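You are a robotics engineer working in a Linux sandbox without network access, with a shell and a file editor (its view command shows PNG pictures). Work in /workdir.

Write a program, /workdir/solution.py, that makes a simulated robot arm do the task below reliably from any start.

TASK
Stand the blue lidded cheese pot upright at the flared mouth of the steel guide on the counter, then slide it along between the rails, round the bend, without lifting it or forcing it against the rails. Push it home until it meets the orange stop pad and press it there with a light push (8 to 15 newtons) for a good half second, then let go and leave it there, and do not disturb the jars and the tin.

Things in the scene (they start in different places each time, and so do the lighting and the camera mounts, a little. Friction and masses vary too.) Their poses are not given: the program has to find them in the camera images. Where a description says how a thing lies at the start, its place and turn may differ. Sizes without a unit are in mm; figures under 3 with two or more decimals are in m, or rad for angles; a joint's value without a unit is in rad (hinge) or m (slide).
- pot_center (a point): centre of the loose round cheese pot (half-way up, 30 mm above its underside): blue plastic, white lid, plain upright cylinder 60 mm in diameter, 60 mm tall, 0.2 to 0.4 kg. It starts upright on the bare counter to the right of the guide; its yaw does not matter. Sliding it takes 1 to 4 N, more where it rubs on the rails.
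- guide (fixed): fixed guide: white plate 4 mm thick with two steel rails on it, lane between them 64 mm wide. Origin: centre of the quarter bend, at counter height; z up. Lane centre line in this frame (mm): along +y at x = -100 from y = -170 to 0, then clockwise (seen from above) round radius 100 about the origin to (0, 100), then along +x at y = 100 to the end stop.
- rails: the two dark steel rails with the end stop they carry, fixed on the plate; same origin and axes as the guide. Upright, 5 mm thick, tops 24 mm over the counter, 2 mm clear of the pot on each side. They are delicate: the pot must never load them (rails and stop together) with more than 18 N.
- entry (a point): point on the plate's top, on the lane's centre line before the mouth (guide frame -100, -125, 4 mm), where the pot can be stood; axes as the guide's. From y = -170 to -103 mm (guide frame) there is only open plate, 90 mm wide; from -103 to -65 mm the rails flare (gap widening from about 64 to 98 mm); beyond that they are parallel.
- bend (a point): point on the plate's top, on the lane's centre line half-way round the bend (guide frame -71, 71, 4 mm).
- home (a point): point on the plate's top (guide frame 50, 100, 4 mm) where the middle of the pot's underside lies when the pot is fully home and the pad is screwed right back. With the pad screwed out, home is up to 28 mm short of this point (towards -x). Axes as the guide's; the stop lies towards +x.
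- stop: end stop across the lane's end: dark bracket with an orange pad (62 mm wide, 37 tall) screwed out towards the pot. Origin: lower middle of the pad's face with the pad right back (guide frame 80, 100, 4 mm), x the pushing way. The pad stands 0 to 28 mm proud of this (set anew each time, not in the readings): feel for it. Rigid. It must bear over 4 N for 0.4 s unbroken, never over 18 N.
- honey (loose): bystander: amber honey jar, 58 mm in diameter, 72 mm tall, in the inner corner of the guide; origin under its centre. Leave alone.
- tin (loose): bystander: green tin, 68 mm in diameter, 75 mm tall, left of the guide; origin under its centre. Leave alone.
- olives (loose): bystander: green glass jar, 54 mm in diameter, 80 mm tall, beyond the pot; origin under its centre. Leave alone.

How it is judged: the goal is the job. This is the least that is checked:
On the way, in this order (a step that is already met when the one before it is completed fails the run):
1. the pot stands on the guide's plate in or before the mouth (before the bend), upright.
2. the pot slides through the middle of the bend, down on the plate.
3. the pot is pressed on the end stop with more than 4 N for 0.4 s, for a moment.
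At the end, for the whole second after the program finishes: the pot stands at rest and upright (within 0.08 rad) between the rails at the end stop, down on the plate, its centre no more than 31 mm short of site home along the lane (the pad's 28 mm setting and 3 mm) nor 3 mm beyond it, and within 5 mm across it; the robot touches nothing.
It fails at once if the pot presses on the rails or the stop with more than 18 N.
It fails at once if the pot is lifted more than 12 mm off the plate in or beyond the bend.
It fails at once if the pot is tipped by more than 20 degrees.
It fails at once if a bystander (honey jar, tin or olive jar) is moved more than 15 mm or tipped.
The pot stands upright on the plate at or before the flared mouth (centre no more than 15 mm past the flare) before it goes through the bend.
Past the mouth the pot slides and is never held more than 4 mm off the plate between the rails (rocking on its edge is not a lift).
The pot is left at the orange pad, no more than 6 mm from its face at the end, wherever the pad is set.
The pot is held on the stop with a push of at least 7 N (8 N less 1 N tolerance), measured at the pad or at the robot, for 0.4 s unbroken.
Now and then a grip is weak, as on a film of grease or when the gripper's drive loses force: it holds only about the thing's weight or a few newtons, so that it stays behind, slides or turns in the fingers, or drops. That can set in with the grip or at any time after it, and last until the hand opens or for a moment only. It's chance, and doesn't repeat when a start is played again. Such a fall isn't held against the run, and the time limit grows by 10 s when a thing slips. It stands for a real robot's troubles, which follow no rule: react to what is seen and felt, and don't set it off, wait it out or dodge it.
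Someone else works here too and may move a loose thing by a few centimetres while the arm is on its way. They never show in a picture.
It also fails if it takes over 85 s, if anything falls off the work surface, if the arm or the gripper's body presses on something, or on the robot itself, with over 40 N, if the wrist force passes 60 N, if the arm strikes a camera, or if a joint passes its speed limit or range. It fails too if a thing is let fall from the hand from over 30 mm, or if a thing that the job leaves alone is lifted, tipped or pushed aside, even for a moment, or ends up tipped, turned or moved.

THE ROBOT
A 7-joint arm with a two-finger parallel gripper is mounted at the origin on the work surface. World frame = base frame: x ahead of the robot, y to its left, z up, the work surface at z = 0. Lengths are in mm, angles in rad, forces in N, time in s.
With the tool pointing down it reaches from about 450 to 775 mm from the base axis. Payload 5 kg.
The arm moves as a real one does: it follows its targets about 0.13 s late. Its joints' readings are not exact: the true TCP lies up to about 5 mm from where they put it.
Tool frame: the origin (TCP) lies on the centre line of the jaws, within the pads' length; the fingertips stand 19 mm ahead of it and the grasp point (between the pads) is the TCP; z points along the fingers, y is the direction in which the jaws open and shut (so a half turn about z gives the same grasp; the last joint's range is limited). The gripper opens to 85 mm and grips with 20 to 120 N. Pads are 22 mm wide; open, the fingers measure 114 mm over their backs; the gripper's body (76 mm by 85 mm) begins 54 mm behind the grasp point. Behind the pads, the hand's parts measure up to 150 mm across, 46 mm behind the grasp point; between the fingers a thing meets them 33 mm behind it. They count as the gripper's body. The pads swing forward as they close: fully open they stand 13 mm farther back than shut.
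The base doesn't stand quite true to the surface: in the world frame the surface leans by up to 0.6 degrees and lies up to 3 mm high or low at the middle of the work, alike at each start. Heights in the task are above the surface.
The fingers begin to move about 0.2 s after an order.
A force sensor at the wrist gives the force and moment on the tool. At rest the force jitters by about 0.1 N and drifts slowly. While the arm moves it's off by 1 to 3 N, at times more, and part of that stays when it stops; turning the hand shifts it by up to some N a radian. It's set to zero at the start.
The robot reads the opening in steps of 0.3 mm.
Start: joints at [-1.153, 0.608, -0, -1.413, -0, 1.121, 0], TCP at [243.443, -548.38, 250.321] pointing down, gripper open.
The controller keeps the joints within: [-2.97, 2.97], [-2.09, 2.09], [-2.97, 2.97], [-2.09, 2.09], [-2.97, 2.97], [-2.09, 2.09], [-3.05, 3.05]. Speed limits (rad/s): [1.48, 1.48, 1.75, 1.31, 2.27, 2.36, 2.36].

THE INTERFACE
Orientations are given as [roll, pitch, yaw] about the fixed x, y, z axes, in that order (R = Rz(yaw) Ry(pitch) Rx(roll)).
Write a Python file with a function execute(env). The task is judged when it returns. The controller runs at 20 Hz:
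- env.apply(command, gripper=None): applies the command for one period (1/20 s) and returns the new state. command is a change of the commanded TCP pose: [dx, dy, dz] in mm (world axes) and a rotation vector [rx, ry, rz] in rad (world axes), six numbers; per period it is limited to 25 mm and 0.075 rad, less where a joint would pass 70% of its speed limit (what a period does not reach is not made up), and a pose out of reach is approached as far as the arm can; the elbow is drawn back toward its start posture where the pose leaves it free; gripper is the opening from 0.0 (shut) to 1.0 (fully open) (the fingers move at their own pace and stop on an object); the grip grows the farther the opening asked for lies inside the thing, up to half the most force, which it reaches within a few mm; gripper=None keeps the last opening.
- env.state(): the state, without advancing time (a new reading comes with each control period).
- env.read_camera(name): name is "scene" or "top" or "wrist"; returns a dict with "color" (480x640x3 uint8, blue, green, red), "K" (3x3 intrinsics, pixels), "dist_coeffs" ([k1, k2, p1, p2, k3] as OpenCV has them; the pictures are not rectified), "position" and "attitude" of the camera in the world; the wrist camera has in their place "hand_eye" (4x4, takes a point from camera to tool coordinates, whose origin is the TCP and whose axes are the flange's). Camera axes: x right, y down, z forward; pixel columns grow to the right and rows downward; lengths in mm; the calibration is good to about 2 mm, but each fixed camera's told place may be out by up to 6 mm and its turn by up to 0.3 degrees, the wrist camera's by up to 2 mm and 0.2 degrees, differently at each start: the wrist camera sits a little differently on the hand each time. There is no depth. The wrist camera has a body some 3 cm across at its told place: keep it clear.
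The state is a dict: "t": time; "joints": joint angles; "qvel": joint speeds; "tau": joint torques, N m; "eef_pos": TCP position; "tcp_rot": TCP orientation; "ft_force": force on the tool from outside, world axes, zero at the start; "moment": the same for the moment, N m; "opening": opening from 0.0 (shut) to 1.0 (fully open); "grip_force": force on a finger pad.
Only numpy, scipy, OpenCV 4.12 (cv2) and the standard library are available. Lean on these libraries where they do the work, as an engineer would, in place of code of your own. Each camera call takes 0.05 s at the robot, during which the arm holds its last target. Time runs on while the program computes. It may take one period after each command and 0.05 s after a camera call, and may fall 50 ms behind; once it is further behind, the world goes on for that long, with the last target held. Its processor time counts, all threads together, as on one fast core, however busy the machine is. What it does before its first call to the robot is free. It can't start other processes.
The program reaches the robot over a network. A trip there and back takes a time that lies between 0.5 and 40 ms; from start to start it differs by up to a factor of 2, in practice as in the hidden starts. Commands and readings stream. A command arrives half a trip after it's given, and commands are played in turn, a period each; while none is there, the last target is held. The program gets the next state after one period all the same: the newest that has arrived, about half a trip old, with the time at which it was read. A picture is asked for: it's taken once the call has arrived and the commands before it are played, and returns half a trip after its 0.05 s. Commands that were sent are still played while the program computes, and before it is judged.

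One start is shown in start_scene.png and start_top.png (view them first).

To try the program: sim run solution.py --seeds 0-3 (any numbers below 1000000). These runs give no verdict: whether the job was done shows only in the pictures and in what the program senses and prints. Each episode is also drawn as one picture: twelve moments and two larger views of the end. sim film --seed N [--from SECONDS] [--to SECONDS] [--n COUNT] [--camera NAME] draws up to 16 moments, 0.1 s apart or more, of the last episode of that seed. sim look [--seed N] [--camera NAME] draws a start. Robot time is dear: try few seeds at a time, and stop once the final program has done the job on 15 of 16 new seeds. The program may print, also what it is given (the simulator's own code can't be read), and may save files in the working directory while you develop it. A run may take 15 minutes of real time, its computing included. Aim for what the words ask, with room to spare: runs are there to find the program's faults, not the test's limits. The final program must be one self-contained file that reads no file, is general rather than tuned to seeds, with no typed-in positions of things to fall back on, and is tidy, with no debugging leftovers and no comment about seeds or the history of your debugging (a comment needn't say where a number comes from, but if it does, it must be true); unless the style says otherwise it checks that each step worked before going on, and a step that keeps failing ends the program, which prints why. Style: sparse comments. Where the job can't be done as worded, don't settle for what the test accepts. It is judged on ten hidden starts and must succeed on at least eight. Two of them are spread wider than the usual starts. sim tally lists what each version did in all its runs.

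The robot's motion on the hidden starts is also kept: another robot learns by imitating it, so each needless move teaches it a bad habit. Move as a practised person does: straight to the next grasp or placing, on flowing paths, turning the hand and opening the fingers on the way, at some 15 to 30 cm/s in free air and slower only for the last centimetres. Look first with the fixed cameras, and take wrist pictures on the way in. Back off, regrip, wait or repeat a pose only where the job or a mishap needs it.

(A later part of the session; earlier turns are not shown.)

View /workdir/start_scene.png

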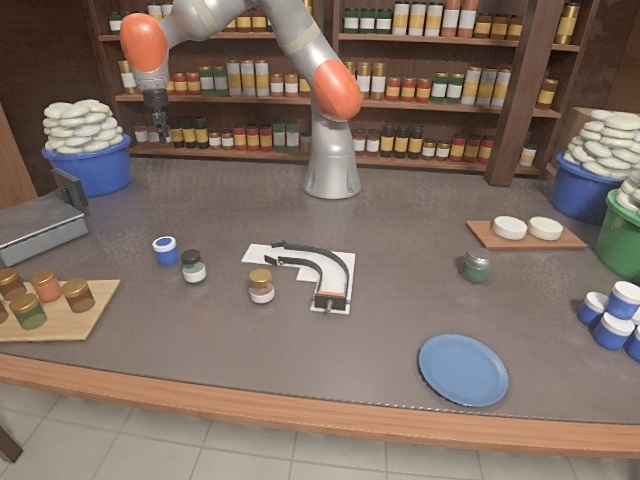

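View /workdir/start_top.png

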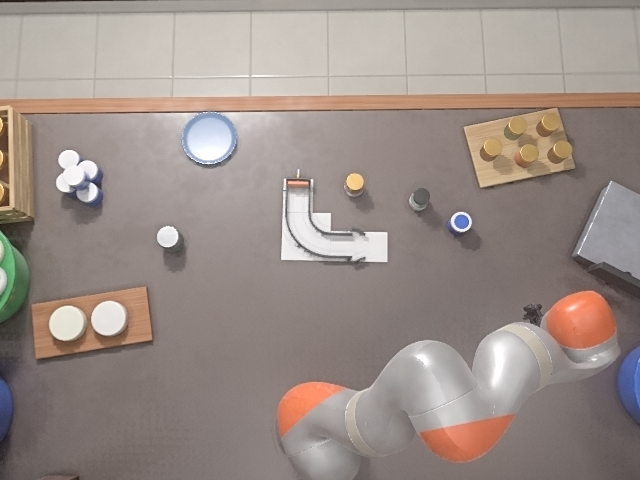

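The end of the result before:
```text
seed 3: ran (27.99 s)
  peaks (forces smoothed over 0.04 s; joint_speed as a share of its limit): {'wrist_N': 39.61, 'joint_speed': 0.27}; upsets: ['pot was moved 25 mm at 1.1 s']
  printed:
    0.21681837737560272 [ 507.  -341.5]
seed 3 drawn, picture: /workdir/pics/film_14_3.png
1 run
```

```bash
cd /workdir; cat > a1.py <<'E'
import pickle,cv2,numpy as np
L,I,g,pot=pickle.load(open('d/e1.pkl','rb'))
print(len(I),g,pot)
np.set_printoptions(precision=2,suppress=True,linewidth=200)
for i,(c,s) in enumerate(L):
    if i%3==0 or abs(s['ft_force'][2])>5: print(i,round(s['t'],3),c[:3],s['eef_pos']-c[:3],s['ft_force'],s['moment'],round(s['opening']*85,1),round(s['grip_force'],1))
for im,a,b,n in I: print(n,a['t'],b['t'],L[n][1]['t'] if n<len(L) else 0,b['eef_pos'],b['eef_pos']-a['eef_pos'])
ims=[cv2.resize(i[0]['color'],(400,300)) for i in I]+[np.zeros((300,400,3),np.uint8)]*5
cv2.imwrite('a.png',np.vstack([np.hstack(ims[i:i+4]) for i in range(0,len(I),4)]))
E
python3 a1.py
```

View /workdir/a.png

View /workdir/pics/film_14_3.png

```text
31 [6.02500000e+02 5.25000000e+01 5.23598776e-02] [ 507.  -341.5]
0 0.117 [ 243.95 -548.06  250.1 ] [-0.51 -0.33  0.23] [-0.22  0.   -0.03] [-0.01  0.01 -0.01] 85.1 0.0
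3 0.267 [ 251.18 -543.46  246.95] [-6.61 -4.22  2.87] [-0.89 -0.12  0.21] [-0.03  0.03 -0.01] 85.1 0.0
6 0.417 [ 265.89 -534.11  240.56] [-14.04  -8.99   6.1 ] [-1.19  0.23 -0.52] [-0.01  0.04 -0.01] 85.1 0.0
9 0.65 [ 286.65 -520.9   231.52] [-15.69 -10.01   6.84] [-1.38 -0.92  0.32] [-0.05  0.08  0.  ] 85.1 0.0
12 0.8 [ 312.09 -504.72  220.46] [-24.78 -15.94  10.77] [-0.93 -0.24 -1.03] [-0.02  0.05  0.  ] 85.1 0.0
15 0.95 [ 340.79 -486.47  207.97] [-28.63 -18.48  12.46] [-0.3  -0.17 -0.53] [0.01 0.03 0.01] 85.1 0.0
18 1.183 [ 371.36 -467.03  194.67] [-27.05 -17.41  11.77] [-2.19 -2.11  0.09] [-0.07  0.12 -0.01] 85.1 0.0
21 1.333 [ 402.39 -447.29  181.17] [-31.02 -20.09  13.54] [-0.51 -0.76  0.27] [-0.01  0.01 -0.01] 85.1 0.0
24 1.567 [ 432.5  -428.15  168.07] [-16.7  -10.66   7.35] [ 2.46  1.26 -1.34] [ 0.12 -0.17  0.01] 85.1 0.0
27 1.717 [ 460.26 -410.49  155.99] [-26.63 -17.24  11.61] [-0.21 -0.93  1.22] [-0.02  0.06 -0.01] 85.1 0.0
30 1.867 [ 484.3  -395.21  145.53] [-24.59 -15.91  10.77] [ 0.24 -0.46 -1.08] [ 0.01  0.   -0.  ] 85.1 0.0
33 2.1 [ 503.2  -383.18  137.31] [-13.78  -8.68   5.99] [-2.13 -0.92 -0.09] [-0.03  0.06 -0.01] 85.1 0.0
36 2.25 [ 515.57 -375.32  131.93] [-12.73  -8.2    5.57] [ 0.26  0.01 -0.28] [ 0.01 -0.01 -0.  ] 85.1 0.0
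39 2.4 [ 520.  -372.5  130. ] [-5.39 -3.4   2.33] [ 0.29 -0.26  0.1 ] [ 0.03 -0.03  0.01] 85.1 0.0
42 2.642 [ 520.  -372.5  130. ] [-0.17 -0.07  0.05] [-0.35 -0.01 -0.37] [0. 0. 0.] 85.1 0.0
45 2.792 [ 520.  -372.5  130. ] [-0.02 -0.   -0.  ] [-0.54 -0.4  -0.57] [-0.    0.01 -0.  ] 85.1 0.0
48 2.942 [ 520.  -372.5  130. ] [-0.    0.01 -0.01] [-0.48 -0.39 -0.46] [ 0.    0.01 -0.01] 85.1 0.0
51 3.175 [ 519.04 -370.2   128.52] [ 0.95 -2.25  1.45] [-0.58 -0.17 -0.26] [-0.02  0.   -0.01] 85.1 0.0
54 3.325 [ 515.11 -360.84  122.48] [ 3.63 -8.67  5.55] [-0.33 -1.21  0.16] [-0.04 -0.01 -0.01] 85.1 0.0
57 3.475 [ 510.37 -349.54  115.19] [  4.71 -11.12   7.15] [ 0.08 -0.05  0.02] [-0.   -0.    0.01] 85.1 0.0
60 3.625 [ 507.26 -342.11  110.39] [ 3.36 -7.84  5.05] [-0.59 -0.48 -1.1 ] [ 0.01  0.02 -0.01] 85.1 0.0
63 3.775 [ 507.   -341.5   108.21] [ 0.68 -1.51  2.76] [-0.4   0.46 -0.52] [ 0.04  0.01 -0.  ] 85.1 0.0
66 3.925 [ 507.  -341.5  100. ] [ 0.14 -0.18  7.71] [0.06 0.29 0.46] [-0.    0.02 -0.  ] 85.1 0.0
69 4.158 [ 507.   -341.5    87.47] [ 0.07 -0.05 11.06] [ 0.19 -0.25  0.51] [ 0. -0. -0.] 85.1 0.0
72 4.392 [ 507.   -341.5    73.22] [-0.07  0.06  7.94] [-0.89 -0.45 -1.72] [ 0.01  0.01 -0.  ] 85.1 0.0
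75 4.542 [ 507.   -341.5    59.82] [ 0.09 -0.06 12.83] [-0.79  0.17 -0.07] [-0.01  0.02 -0.01] 85.1 0.0
78 4.775 [ 507.   -341.5    49.89] [-0.06  0.06  7.1 ] [-0.77 -0.07 -0.29] [0.01 0.02 0.01] 85.1 0.0
81 4.925 [ 507.  -341.5   46. ] [0.01 0.   4.3 ] [-0.14 -0.28 -1.4 ] [ 0.01  0.02 -0.01] 85.1 0.0
84 5.158 [ 507.  -341.5   46. ] [-0.03  0.02  0.14] [ 0.01 -0.38 -0.65] [ 0.    0.01 -0.  ] 85.1 0.0
87 5.308 [ 507.  -341.5   46. ] [-0.    0.01  0.01] [-0.01 -0.08 -0.6 ] [ 0.   -0.   -0.01] 85.1 0.0
90 5.542 [ 507.  -341.5   46. ] [0.02 0.   0.01] [ 0.09 -0.16 -0.66] [ 0.  0. -0.] 85.1 0.0
93 5.692 [ 507.  -341.5   46. ] [ 0.  0. -0.] [-0.05 -0.06 -0.72] [ 0.   -0.    0.01] 85.1 0.0
96 5.842 [ 507.  -341.5   46. ] [ 0.    0.01 -0.  ] [ 0.08 -0.22 -0.63] [ 0.01 -0.01  0.01] 70.7 0.0
98 5.942 [ 507.  -341.5   46. ] [ 0.1  -0.04  0.24] [ 0.5  -1.05 11.89] [ 0.03  0.22 -0.  ] 58.5 62.7
99 5.992 [ 507.  -341.5   46. ] [ 0.15 -0.11  0.31] [-1.5   0.94  9.74] [ 0.09  0.29 -0.02] 58.5 63.0
100 6.042 [ 507.  -341.5   46. ] [ 0.16 -0.11  0.31] [-1.37  0.77  9.64] [0.09 0.28 0.  ] 58.5 63.0
101 6.092 [ 507.  -341.5   46. ] [ 0.16 -0.11  0.31] [-1.36  0.83  9.54] [ 0.08  0.28 -0.01] 58.5 63.0
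102 6.142 [ 507.  -341.5   46. ] [ 0.15 -0.11  0.3 ] [-1.17  0.82  9.34] [ 0.1   0.27 -0.  ] 58.5 63.0
103 6.192 [ 507.  -341.5   46. ] [ 0.16 -0.1   0.31] [-1.06  0.97  9.56] [ 0.1   0.27 -0.  ] 58.5 63.0
104 6.242 [ 507.  -341.5   46. ] [ 0.16 -0.11  0.31] [-1.29  0.78  9.53] [ 0.1   0.29 -0.01] 58.5 63.0
105 6.292 [ 507.  -341.5   46. ] [ 0.16 -0.11  0.3 ] [-1.27  0.96  9.37] [0.09 0.28 0.  ] 58.5 63.0
106 6.342 [ 507.  -341.5   46. ] [ 0.16 -0.1   0.3 ] [-1.21  0.81  9.39] [ 0.1   0.27 -0.01] 58.5 63.0
107 6.392 [ 507.  -341.5   46. ] [ 0.16 -0.11  0.31] [-1.23  0.89  9.32] [ 0.11  0.27 -0.01] 58.5 63.0
108 6.442 [ 507.  -341.5   46. ] [ 0.16 -0.1   0.3 ] [-1.14  1.    9.28] [ 0.1   0.26 -0.01] 58.5 63.0
109 6.492 [ 507.  -341.5   46. ] [ 0.16 -0.09  0.3 ] [-1.13  0.9   9.35] [ 0.1   0.27 -0.01] 58.5 63.0
110 6.542 [ 507.  -341.5   46. ] [ 0.16 -0.09  0.3 ] [-1.21  0.97  9.29] [ 0.11  0.27 -0.  ] 58.5 63.0
111 6.592 [ 507.  -341.5   46. ] [ 0.16 -0.1   0.31] [-1.04  0.94  9.3 ] [0.11 0.26 0.01] 58.5 63.0
112 6.642 [ 507.  -341.5   46. ] [ 0.16 -0.09  0.3 ] [-1.34  0.94  9.27] [ 0.12  0.26 -0.01] 58.5 63.0
113 6.692 [ 507.  -341.5   46. ] [ 0.16 -0.09  0.3 ] [-1.29  1.04  9.15] [ 0.12  0.26 -0.01] 58.5 63.0
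114 6.825 [ 507.   -341.5    46.57] [ 0.15 -0.09 -0.28] [-1.25  0.97  9.1 ] [ 0.12  0.25 -0.01] 58.5 63.0
115 6.875 [ 507.   -341.5    48.15] [ 0.14 -0.09 -1.82] [-0.44  0.46  5.47] [ 0.01  0.1  -0.01] 58.5 62.9
117 6.975 [ 507.   -341.5    53.52] [-0.12  0.08 -6.37] [-0.22  0.01 -5.08] [ 0.01  0.01 -0.  ] 58.5 65.0
118 7.025 [ 507.   -341.5    56.91] [-0.17  0.12 -8.24] [-0.12 -0.7  -5.12] [-0.01  0.01 -0.01] 58.5 65.0
120 7.125 [ 507.   -341.5    64.09] [ -0.16   0.1  -10.37] [ 0.09 -0.32 -5.54] [-0.01  0.01 -0.  ] 58.5 65.0
123 7.275 [ 507.   -341.5    72.85] [-0.1   0.06 -9.13] [-0.52 -0.18 -4.42] [ 0.   -0.   -0.01] 58.5 65.0
126 7.425 [ 507.  -341.5   75. ] [-0.03  0.02 -3.05] [-0.37  0.1  -3.83] [ 0.    0.01 -0.01] 58.5 64.9
129 7.575 [ 507.  -341.5   75. ] [-0.05  0.03 -0.43] [-0.12 -0.39 -4.3 ] [-0.01 -0.   -0.  ] 58.5 64.9
132 7.725 [ 507.  -341.5   75. ] [-0.09  0.07 -0.17] [-0.17 -0.39 -4.31] [0.01 0.01 0.01] 58.5 65.0
135 7.875 [ 507.  -341.5   75. ] [-0.1   0.08 -0.15] [-0.05 -0.3  -4.15] [ 0.   -0.01 -0.  ] 58.5 65.0
138 8.108 [ 507.05 -337.51   75.  ] [-0.15 -3.65 -0.15] [-0.1  -0.94 -4.03] [-0.05  0.    0.  ] 58.5 65.0
141 8.342 [ 507.18 -326.38   75.  ] [-0.15 -6.44 -0.15] [-0.34  0.38 -4.03] [ 0.09 -0.01  0.  ] 58.5 65.0
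144 8.492 [ 507.38 -309.36   75.  ] [ -0.32 -15.99  -0.15] [-0.35 -1.52 -4.6 ] [-0.08  0.01 -0.01] 58.5 65.0
147 8.725 [ 507.64 -287.73   75.  ] [ -0.2  -16.18  -0.12] [-0.01 -1.57 -4.48] [-0.12  0.01 -0.01] 58.5 65.0
150 8.875 [ 507.94 -262.73   75.  ] [ -0.34 -24.44  -0.15] [-0.8  -1.47 -4.22] [-0.08  0.01  0.01] 58.5 65.0
153 9.117 [ 508.26 -235.63   75.  ] [ -0.33 -23.84  -0.1 ] [ 0.27 -2.77 -4.36] [-0.18  0.02 -0.  ] 58.5 65.0
156 9.35 [ 508.59 -207.69   75.  ] [ -0.11 -15.39  -0.13] [-0.64  3.14 -4.23] [ 0.26 -0.   -0.  ] 58.5 65.0
159 9.5 [ 508.92 -180.18   75.  ] [ -0.34 -26.36  -0.11] [ 0.32 -2.29 -3.2 ] [-0.08  0.01  0.  ] 58.5 65.0
162 9.733 [ 509.23 -154.34   75.  ] [ -0.21 -18.98  -0.1 ] [-0.18 -2.28 -3.98] [-0.12 -0.   -0.01] 58.5 65.0
165 9.883 [ 509.5  -131.44   75.  ] [ -0.28 -22.85  -0.11] [ 0.23 -0.79 -3.64] [-0.01 -0.   -0.  ] 58.5 65.0
168 10.117 [ 509.72 -112.75   75.  ] [ -0.25 -16.5   -0.1 ] [-0.8  -1.36 -4.28] [-0.1   0.02 -0.01] 58.5 65.0
171 10.35 [509.88 -99.51  75.  ] [-0.06 -6.94 -0.08] [-0.52  1.37 -4.46] [ 0.13 -0.01 -0.01] 58.5 65.0
174 10.5 [509.96 -93.    75.  ] [-0.16 -6.51 -0.1 ] [-0.92 -0.11 -3.47] [ 0.01 -0.   -0.01] 58.5 65.0
177 10.733 [509.96 -92.54  75.  ] [-0.1  -0.29 -0.1 ] [ 0.05 -0.25 -4.77] [ 0.01  0.   -0.  ] 58.5 65.0
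180 10.883 [509.96 -92.54  75.  ] [-0.1  -0.01 -0.1 ] [-0.19 -0.48 -4.37] [-0.  0. -0.] 58.5 65.0
183 11.033 [509.96 -92.54  75.  ] [-0.11  0.02 -0.1 ] [-0.29 -0.34 -4.3 ] [ 0.01 -0.   -0.  ] 58.5 65.0
186 11.183 [509.96 -92.54  75.  ] [-0.11  0.03 -0.11] [-0.12 -0.23 -4.28] [ 0.01  0.01 -0.  ] 58.5 65.0
189 11.417 [509.96 -92.54  73.44] [-0.1   0.02  1.43] [-0.18 -0.5  -4.19] [ 0.01  0.01 -0.01] 58.5 65.0
192 11.567 [509.96 -92.54  67.5 ] [-0.05  0.01  5.38] [-0.75  0.14 -3.77] [ 0.    0.01 -0.01] 58.5 65.0
195 11.717 [509.96 -92.54  61.56] [-0.07  0.01  5.84] [-0.65  0.12 -4.39] [ 0.    0.02 -0.01] 58.5 65.0
197 11.817 [509.96 -92.54  60.  ] [-0.12  0.01  3.47] [-0.59 -0.34 -5.13] [ 0.01  0.01 -0.  ] 58.5 65.0
198 11.867 [509.96 -92.54  59.75] [-0.15  0.03  2.2 ] [ 0.23 -0.05 -5.15] [ 0.01  0.   -0.  ] 58.5 65.0
201 12.017 [509.96 -92.54  59.  ] [-0.13  0.02  0.82] [-0.28 -0.07 -4.37] [ 0.01  0.01 -0.  ] 58.5 65.0
204 12.167 [509.96 -92.54  58.25] [-0.11  0.02  0.68] [-0.08 -0.25 -4.39] [ 0.    0.01 -0.  ] 58.5 65.0
207 12.317 [509.96 -92.54  57.5 ] [-0.11  0.02  0.67] [-0.22 -0.15 -4.41] [ 0.01  0.01 -0.  ] 58.5 65.0
210 12.467 [509.96 -92.54  56.75] [-0.1   0.02  0.67] [-0.45 -0.43 -4.22] [-0.    0.01  0.01] 58.5 65.0
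213 12.617 [509.96 -92.54  56.  ] [-0.1   0.03  0.66] [-0.08 -0.01 -4.44] [-0.   -0.   -0.01] 58.5 65.0
216 12.767 [509.96 -92.54  55.25] [-0.1   0.02  0.66] [-0.43 -0.25 -4.16] [ 0.01  0.01 -0.01] 58.5 65.0
219 12.917 [509.96 -92.54  54.5 ] [-0.11  0.03  0.67] [-0.14  0.11 -4.32] [ 0.    0.01 -0.  ] 58.5 65.0
222 13.067 [509.96 -92.54  53.75] [-0.1   0.03  0.66] [-0.5   0.2  -4.58] [0.01 0.   0.  ] 58.5 65.0
225 13.217 [509.96 -92.54  53.  ] [-0.11  0.02  0.66] [-0.45 -0.27 -4.2 ] [0.01 0.01 0.  ] 58.5 65.0
228 13.367 [509.96 -92.54  52.25] [-0.11  0.03  0.66] [-0.33 -0.04 -4.4 ] [ 0.    0.01 -0.  ] 58.5 65.0
231 13.517 [509.96 -92.54  51.5 ] [-0.1   0.02  0.67] [-0.32 -0.14 -4.27] [0.01 0.   0.  ] 58.5 65.0
234 13.667 [509.96 -92.54  50.75] [-0.11  0.02  0.66] [-0.05  0.13 -4.3 ] [ 0.   -0.01 -0.  ] 58.5 65.0
237 13.817 [509.96 -92.54  50.  ] [-0.11  0.03  0.66] [-0.21 -0.28 -3.91] [ 0.   -0.    0.01] 58.5 65.0
240 13.967 [509.96 -92.54  49.25] [-0.11  0.02  0.66] [-0.33 -0.03 -4.13] [0.01 0.01 0.01] 58.5 65.0
243 14.117 [509.96 -92.54  48.5 ] [-0.09 -0.01  0.79] [-4.14  0.29 12.81] [0.31 0.74 0.04] 58.5 66.6
244 14.167 [509.96 -92.54  48.5 ] [-0.06 -0.02  0.73] [-7.05  0.64 23.25] [0.47 1.26 0.04] 58.5 67.5
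245 14.217 [509.96 -92.54  48.5 ] [-0.03 -0.02  0.68] [-9.58  1.19 31.77] [0.57 1.72 0.05] 58.5 68.2
246 14.267 [509.96 -92.54  48.5 ] [-0.03 -0.02  0.66] [-10.73   1.38  35.08] [0.62 1.95 0.05] 58.5 68.6
247 14.317 [509.96 -92.54  48.5 ] [-0.03 -0.02  0.65] [-11.08   1.19  36.58] [0.63 2.04 0.06] 58.5 68.7
248 14.367 [509.96 -92.54  48.5 ] [-0.02 -0.02  0.65] [-11.15   1.42  37.08] [0.64 2.09 0.06] 58.5 68.8
249 14.417 [509.96 -92.54  48.5 ] [-0.03 -0.02  0.65] [-11.44   1.33  37.57] [0.64 2.1  0.06] 58.5 68.8
250 14.467 [509.96 -92.54  48.5 ] [-0.02 -0.02  0.65] [-11.44   1.36  37.51] [0.64 2.12 0.05] 58.5 68.8
251 14.517 [509.96 -92.54  48.5 ] [-0.02 -0.03  0.65] [-11.46   1.24  37.53] [0.64 2.13 0.05] 58.5 68.8
252 14.567 [509.96 -92.54  48.5 ] [-0.02 -0.03  0.65] [-11.41   1.43  37.45] [0.65 2.11 0.05] 58.5 68.8
253 14.617 [509.96 -92.54  48.5 ] [-0.02 -0.02  0.64] [-11.33   1.47  37.55] [0.64 2.12 0.06] 58.5 68.8
254 14.667 [509.96 -92.54  48.5 ] [-0.02 -0.02  0.65] [-11.38   1.49  37.53] [0.64 2.13 0.05] 58.5 68.8
255 14.717 [509.96 -92.54  48.5 ] [-0.02 -0.03  0.65] [-11.52   1.53  37.6 ] [0.65 2.14 0.06] 58.5 68.8
256 14.767 [509.96 -92.54  48.5 ] [-0.03 -0.02  0.64] [-11.66   1.29  37.49] [0.65 2.13 0.05] 58.5 68.8
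257 14.817 [509.96 -92.54  48.5 ] [-0.02 -0.02  0.65] [-11.63   1.39  37.55] [0.65 2.13 0.06] 58.5 68.8
258 14.867 [509.96 -92.54  48.5 ] [-0.02 -0.03  0.65] [-11.65   1.26  37.52] [0.65 2.13 0.05] 58.5 68.8
259 14.917 [509.96 -92.54  48.5 ] [-0.03 -0.02  0.65] [-11.6    1.24  37.5 ] [0.65 2.13 0.05] 58.5 68.8
260 15.05 [509.96 -92.54  48.66] [-0.03 -0.02  0.49] [-11.6    1.18  37.56] [0.65 2.14 0.05] 58.5 68.8
261 15.1 [509.96 -92.54  49.  ] [-0.04 -0.02  0.15] [-11.35   1.25  36.23] [0.64 2.09 0.05] 58.5 68.9
262 15.15 [509.96 -92.54  49.34] [-0.06 -0.02 -0.15] [-9.97  1.29 30.52] [0.59 1.87 0.06] 58.5 68.5
263 15.2 [509.96 -92.54  49.5 ] [ 0.02 -0.01 -0.23] [-5.28  0.48 17.44] [0.45 0.99 0.06] 58.5 67.2
264 15.25 [509.96 -92.54  49.5 ] [ 0.02 -0.02 -0.16] [-2.88  0.45  7.14] [0.28 0.49 0.04] 58.5 66.1
267 15.4 [509.96 -92.54  49.5 ] [-0.03  0.02 -0.08] [-0.23  0.08 -2.9 ] [ 0.03 -0.05 -0.  ] 58.5 65.0
270 15.55 [509.96 -92.54  49.5 ] [-0.06  0.02 -0.08] [-0.11  0.07 -3.52] [ 0.01 -0.04 -0.01] 58.5 64.9
273 15.7 [509.96 -92.54  49.5 ] [-0.07  0.02 -0.08] [-0.1   0.05 -3.4 ] [ 0.02 -0.03  0.01] 58.5 64.9
276 15.85 [509.96 -93.45  49.5 ] [-0.09  0.82 -0.08] [-0.37  0.34 -3.39] [ 0.07  0.01 -0.  ] 58.5 64.9
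279 16.0 [509.96 -95.78  49.5 ] [-0.08  2.24 -0.08] [-0.02  0.09 -3.26] [ 0.1 -0.  -0. ] 58.5 64.9
282 16.15 [509.96 -98.92  49.5 ] [-0.08  3.12 -0.07] [-0.49  0.16 -3.24] [ 0.11  0.02 -0.  ] 58.5 64.9
285 16.3 [ 509.96 -102.26   49.5 ] [-0.07  3.4  -0.07] [-0.27  0.14 -2.28] [0.13 0.02 0.  ] 58.5 64.9
288 16.45 [ 509.96 -105.2    49.5 ] [-0.07  3.06 -0.06] [-0.58  0.33 -2.32] [0.15 0.02 0.  ] 58.5 64.9
291 16.6 [ 509.96 -107.12   49.5 ] [-0.06  2.11 -0.05] [-0.77  0.75 -2.79] [0.16 0.02 0.  ] 58.5 64.9
294 16.75 [ 509.96 -107.54   49.5 ] [-0.06  0.66 -0.05] [-0.58 -0.01 -2.38] [ 0.18  0.02 -0.  ] 58.5 64.9
297 16.9 [ 509.96 -107.54   49.5 ] [-0.06  0.11 -0.05] [-0.67  0.38 -2.28] [ 0.19  0.02 -0.01] 58.5 64.9
300 17.05 [ 509.96 -107.54   49.5 ] [-0.06  0.06 -0.05] [-0.81  0.56 -2.33] [0.19 0.01 0.01] 58.5 64.9
303 17.2 [ 509.96 -107.54   49.5 ] [-0.05  0.07 -0.05] [-0.62  0.72 -2.24] [0.18 0.02 0.01] 58.5 64.9
306 17.35 [ 509.96 -107.54   54.5 ] [-0.12  0.05 -4.7 ] [-0.58  0.05 -4.78] [0.01 0.01 0.  ] 58.5 64.9
307 17.4 [ 509.96 -107.54   57.8 ] [-0.17  0.06 -7.04] [-0.9   0.03 -5.33] [ 0.02  0.01 -0.  ] 58.5 64.9
308 17.45 [ 509.96 -107.54   61.54] [-0.19  0.05 -9.03] [-0.12 -0.23 -5.56] [-0.    0.01 -0.  ] 58.5 64.9
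309 17.5 [ 509.96 -107.54   65.5 ] [ -0.18   0.04 -10.5 ] [-0.28 -0.38 -5.4 ] [ 0.01 -0.   -0.  ] 58.5 65.0
312 17.65 [ 509.96 -107.54   76.5 ] [ -0.11   0.03 -11.14] [-0.04 -0.53 -4.6 ] [-0.  0.  0.] 58.5 65.0
315 17.8 [ 509.96 -107.54   81.5 ] [-0.04  0.01 -5.77] [-0.09 -0.01 -3.18] [ 0.01 -0.   -0.01] 58.5 65.0
318 17.95 [ 509.96 -107.54   81.5 ] [-0.02  0.01 -0.85] [-0.36 -0.02 -3.83] [ 0.  0. -0.] 58.5 65.0
321 18.1 [ 509.96 -107.54   81.5 ] [-0.1   0.02 -0.18] [-0.49 -0.3  -4.26] [ 0.    0.   -0.01] 58.5 65.0
324 18.25 [ 509.96 -107.54   81.5 ] [-0.1   0.02 -0.11] [-0.14 -0.51 -4.25] [-0.    0.01 -0.  ] 58.5 65.0
327 18.483 [ 509.92 -105.88   81.5 ] [-0.06 -1.6  -0.1 ] [-0.03 -0.53 -4.27] [-0.02  0.01 -0.  ] 58.5 65.0
330 18.633 [509.74 -98.8   81.5 ] [ 0.06 -6.55 -0.1 ] [-0.06 -0.69 -4.3 ] [-0.03 -0.    0.  ] 58.5 65.0
333 18.783 [509.49 -89.36  81.5 ] [ 0.14 -9.23 -0.11] [-0.3  -0.46 -4.57] [-0.02 -0.   -0.  ] 58.5 65.0
336 18.933 [509.27 -81.1   81.5 ] [ 0.13 -8.42 -0.11] [-0.22 -0.38 -4.04] [ 0.01 -0.   -0.  ] 58.5 65.0
339 19.083 [509.18 -77.56  81.5 ] [ 0.01 -4.04 -0.1 ] [-0.27  0.32 -4.39] [ 0.05 -0.   -0.01] 58.5 65.0
342 19.233 [509.18 -77.56  81.5 ] [-0.08 -0.49 -0.1 ] [-0.68 -0.21 -4.19] [ 0.03  0.01 -0.  ] 58.5 65.0
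345 19.383 [509.18 -77.56  81.5 ] [-0.11 -0.02 -0.1 ] [-0.47 -0.49 -3.88] [-0.    0.   -0.01] 58.5 65.0
348 19.617 [509.14 -76.85  81.5 ] [-0.07 -0.69 -0.1 ] [-0.49 -0.4  -3.81] [-0.    0.    0.01] 58.5 65.0
351 19.767 [508.67 -67.92  81.5 ] [ 0.31 -8.11 -0.1 ] [ 0.08 -1.59 -3.73] [-0.07  0.   -0.01] 58.5 65.0
354 19.917 [507.91 -53.26  81.5 ] [  0.65 -14.13  -0.1 ] [-1.2  -0.97 -3.91] [-0.04 -0.    0.01] 58.5 65.0
357 20.067 [507.14 -38.59  81.5 ] [  0.69 -14.75  -0.11] [ 0.09 -0.23 -4.78] [-0.01 -0.01 -0.  ] 58.5 65.0
360 20.217 [506.67 -29.66  81.5 ] [ 0.45 -9.59 -0.1 ] [-0.64  0.72 -4.85] [ 0.05  0.01 -0.01] 58.5 65.0
363 20.367 [506.63 -28.95  81.5 ] [ 0.01 -1.8  -0.1 ] [-0.58  1.1  -4.37] [ 0.08  0.01 -0.  ] 58.5 65.0
366 20.517 [506.63 -28.95  81.5 ] [-0.09 -0.16 -0.1 ] [-0.33  0.04 -4.61] [ 0.01  0.01 -0.01] 58.5 65.0
369 20.667 [506.63 -28.95  81.5 ] [-0.11 -0.01 -0.1 ] [-0.26 -0.28 -4.49] [ 0.    0.01 -0.01] 58.5 65.0
372 20.9 [506.33 -23.21  81.5 ] [ 0.17 -5.31 -0.1 ] [ 0.02 -0.98 -4.46] [-0.06 -0.    0.  ] 58.5 65.0
375 21.05 [505.63  -9.82  81.5 ] [  0.56 -12.67  -0.1 ] [-0.6  -0.93 -4.45] [-0.06  0.   -0.01] 58.5 65.0
378 21.2 [504.83   5.49  81.5 ] [  0.73 -15.2   -0.1 ] [ 0.74 -0.11 -4.25] [-0.01 -0.   -0.01] 58.5 65.0
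381 21.35 [504.22  16.97  81.5 ] [  0.58 -11.97  -0.09] [-0.27  0.28 -4.65] [ 0.03  0.   -0.01] 58.5 65.0
384 21.5 [504.08  19.66  81.5 ] [ 0.11 -3.7  -0.1 ] [-0.05  1.13 -4.03] [ 0.09  0.01 -0.  ] 58.5 65.0
387 21.65 [504.08  19.66  81.5 ] [-0.08 -0.37 -0.09] [-0.47 -0.19 -4.37] [0.02 0.01 0.  ] 58.5 65.0
390 21.8 [504.08  19.66  81.5 ] [-0.11 -0.04 -0.1 ] [-0.24 -0.34 -4.18] [ 0.01  0.02 -0.01] 58.5 65.0
393 22.033 [504.06  22.35  81.5 ] [-0.09 -2.63 -0.1 ] [-0.27 -0.35 -4.11] [-0.02  0.    0.01] 58.5 65.0
396 22.183 [503.99  33.83  81.5 ] [ -0.03 -10.66  -0.1 ] [-0.34 -1.49 -4.08] [-0.08  0.01 -0.01] 58.5 65.0
399 22.333 [503.88  49.12  81.5 ] [  0.04 -15.    -0.1 ] [-1.42  0.06 -3.63] [-0.03 -0.01  0.  ] 58.5 65.0
402 22.483 [503.79  62.5   81.5 ] [  0.04 -13.7   -0.1 ] [-1.15 -0.31 -3.17] [0.02 0.01 0.  ] 58.5 65.0
405 22.633 [503.75  68.24  81.5 ] [-0.02 -6.59 -0.09] [-0.05  0.58 -3.72] [ 0.07 -0.01 -0.01] 58.5 65.0
408 22.783 [503.75  68.24  81.5 ] [-0.1  -0.84 -0.1 ] [ 0.16  0.47 -4.25] [0.05 0.02 0.01] 58.5 65.0
411 22.933 [503.75  68.24  81.5 ] [-0.11 -0.09 -0.1 ] [ 0.09 -0.06 -4.3 ] [-0.    0.01  0.01] 58.5 65.0
414 23.175 [504.02  68.88  81.5 ] [-0.39 -0.68 -0.11] [-0.17 -0.07 -4.28] [0.01 0.   0.  ] 58.5 65.0
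417 23.325 [507.48  77.03  81.5 ] [-3.24 -7.44 -0.11] [-0.09 -1.4  -4.16] [-0.07  0.02 -0.  ] 58.5 65.0
420 23.475 [513.16  90.42  81.5 ] [ -5.54 -12.96  -0.1 ] [-0.17 -0.54 -4.31] [-0.04  0.02  0.  ] 58.5 65.0
423 23.625 [518.85 103.81  81.5 ] [ -5.77 -13.54  -0.1 ] [ 0.35  0.07 -4.18] [ 0.01 -0.01 -0.  ] 58.5 65.0
426 23.775 [522.31 111.96  81.5 ] [-3.79 -8.82 -0.11] [ 0.01  0.16 -3.95] [ 0.06 -0.02  0.  ] 58.5 65.0
429 23.925 [522.58 112.61  81.5 ] [-0.84 -1.7  -0.11] [-0.06  1.18 -3.98] [ 0.08 -0.01 -0.01] 58.5 65.0
432 24.075 [522.58 112.61  81.5 ] [-0.2  -0.17 -0.12] [-0.01 -0.03 -4.31] [ 0.01 -0.01 -0.01] 58.5 65.0
435 24.225 [522.58 112.61  81.5 ] [-0.12 -0.04 -0.11] [-0.52 -0.18 -4.38] [ 0.01 -0.    0.01] 58.5 65.0
438 24.458 [527.  116.2  81.5] [-4.2  -3.31 -0.11] [-0.93 -0.62 -4.15] [-0.04  0.05 -0.  ] 58.5 65.0
441 24.608 [537.3  124.57  81.5 ] [-9.81 -7.97 -0.11] [-0.68 -0.61 -4.01] [-0.03  0.05  0.  ] 58.5 65.0
444 24.758 [549.08 134.15  81.5 ] [-11.74  -9.55  -0.11] [-0.42 -1.16 -3.97] [-0.    0.02 -0.01] 58.5 65.0
447 24.908 [557.91 141.33  81.5 ] [-9.28 -7.54 -0.11] [-0.07 -0.01 -4.25] [ 0.02 -0.   -0.01] 58.5 65.0
450 25.058 [559.98 143.01  81.5 ] [-2.99 -2.36 -0.13] [ 0.46  1.32 -3.83] [ 0.07 -0.05  0.01] 58.5 65.0
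453 25.208 [559.98 143.01  81.5 ] [-0.45 -0.27 -0.15] [-0.24 -0.11 -4.08] [ 0.02 -0.01 -0.01] 58.5 65.0
456 25.358 [559.98 143.01  81.5 ] [-0.15 -0.05 -0.13] [-0.12 -0.13 -4.23] [0.   0.01 0.01] 58.5 65.0
459 25.592 [562.6  143.56  81.5 ] [-2.68 -0.58 -0.13] [-0.71 -0.23 -4.17] [ 0.01  0.02 -0.01] 58.5 65.0
462 25.742 [573.76 145.89  81.5 ] [-10.41  -2.18  -0.12] [-1.53  0.21 -4.26] [0.   0.08 0.  ] 58.5 65.0
465 25.892 [588.65 149.    81.5 ] [-14.61  -3.04  -0.12] [-0.99 -0.04 -3.79] [ 0.    0.03 -0.  ] 58.5 65.0
467 25.992 [597.88 150.93  81.5 ] [-14.41  -3.    -0.13] [-0.77  0.08 -5.29] [ 0.    0.02 -0.01] 58.5 65.0
468 26.042 [601.67 151.72  81.5 ] [-13.38  -2.79  -0.13] [-0.17 -0.42 -4.53] [ 0.01 -0.01 -0.  ] 58.5 65.0
469 26.092 [604.63 152.34  81.5 ] [-11.73  -2.45  -0.14] [-0.22  1.   -5.22] [ 0.02 -0.03  0.  ] 58.5 65.0
471 26.192 [607.25 152.89  81.5 ] [-6.53 -1.37 -0.15] [ 0.42 -0.02 -4.24] [ 0.02 -0.06 -0.01] 58.5 65.0
474 26.342 [607.25 152.89  81.5 ] [-0.99 -0.21 -0.17] [ 0.21 -0.1  -4.36] [ 0.01 -0.03 -0.01] 58.5 65.0
477 26.492 [607.25 152.89  81.5 ] [-0.22 -0.05 -0.16] [-0.17 -0.04 -4.05] [ 0. -0.  0.] 58.5 65.0
8 0.4667 0.55 0.6 [ 264.24 -535.24  241.26] [ 8.35  5.24 -3.58]
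16 0.95 1.0333 1.0833 [ 327.47 -495.26  213.82] [15.31  9.69 -6.61]
24 1.4333 1.5167 1.5667 [ 408.53 -443.72  178.56] [16.8  10.71 -7.26]
32 1.9167 2.0 2.05 [ 480.94 -397.53  147.14] [12.85  8.23 -5.52]
40 2.4 2.4917 2.5417 [ 518.34 -373.48  130.71] [ 3.73  2.41 -1.62]
50 2.9917 3.075 3.125 [ 519.99 -372.49  129.99] [-0.01  0.01 -0.01]
67 3.925 4.0083 4.0583 [ 507.08 -341.57  103.95] [-0.06  0.11 -3.76]
72 4.2583 4.3417 4.3917 [ 507.05 -341.53   84.45] [-0.04  0.03 -7.17]
77 4.5917 4.675 4.725 [ 507.02 -341.5    61.66] [-0.05  0.04 -6.86]
82 4.925 5.0083 5.0583 [ 506.95 -341.46   47.54] [-0.05  0.04 -2.76]
90 5.4083 5.4917 5.5417 [ 506.99 -341.5    46.  ] [-0.    0.01 -0.  ]
114 6.6917 6.775 6.825 [ 507.16 -341.59   46.3 ] [-0.    0.01 -0.  ]
136 7.875 7.9583 8.0083 [ 506.9  -341.43   74.86] [-0.   -0.01  0.  ]
141 8.2083 8.2917 8.3417 [ 506.94 -335.03   74.84] [0.1  3.92 0.03]
146 8.5417 8.625 8.675 [ 507.3  -311.26   74.86] [0.16 9.37 0.  ]
151 8.875 8.9667 9.0167 [ 507.84 -273.01   74.86] [ 0.24 14.16  0.01]
156 9.2167 9.3 9.35 [ 508.38 -229.73   74.87] [ 0.23 14.63  0.  ]
161 9.55 9.6333 9.6833 [ 508.93 -183.65   74.89] [ 0.21 14.5   0.01]
166 9.8833 9.9667 10.0167 [ 509.39 -141.8    74.89] [ 0.17 12.49  0.  ]
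171 10.2167 10.3 10.35 [ 509.71 -110.01   74.89] [0.11 8.62 0.01]
176 10.55 10.6333 10.6833 [509.85 -94.09  74.9 ] [0.04 2.92 0.  ]
188 11.2333 11.3167 11.3667 [509.86 -92.52  74.9 ] [-0.   -0.01 -0.  ]
260 14.9167 15.0 15.05 [509.93 -92.56  49.15] [-0.    0.01 -0.  ]
326 18.3 18.3833 18.4333 [ 509.86 -107.52   81.4 ] [ 0.01 -0.01  0.01]
348 19.4833 19.5667 19.6167 [509.07 -77.55  81.4 ] [0. 0. 0.]
370 20.6667 20.75 20.8 [506.53 -28.94  81.4 ] [ 0.    0.01 -0.  ]
392 21.85 21.9333 21.9833 [503.97  19.65  81.4 ] [-0.    0.01 -0.  ]
414 23.0333 23.125 23.175 [503.64  68.2   81.4 ] [ 0.01 -0.01  0.  ]
436 24.225 24.3083 24.3583 [522.47 112.55  81.39] [ 0.02 -0.01  0.  ]
458 25.4083 25.4917 25.5417 [559.87 142.96  81.37] [ 0.01 -0.   -0.  ]
480 26.5917 26.675 0 [607.12 152.86  81.35] [0.02 0.01 0.01]
```

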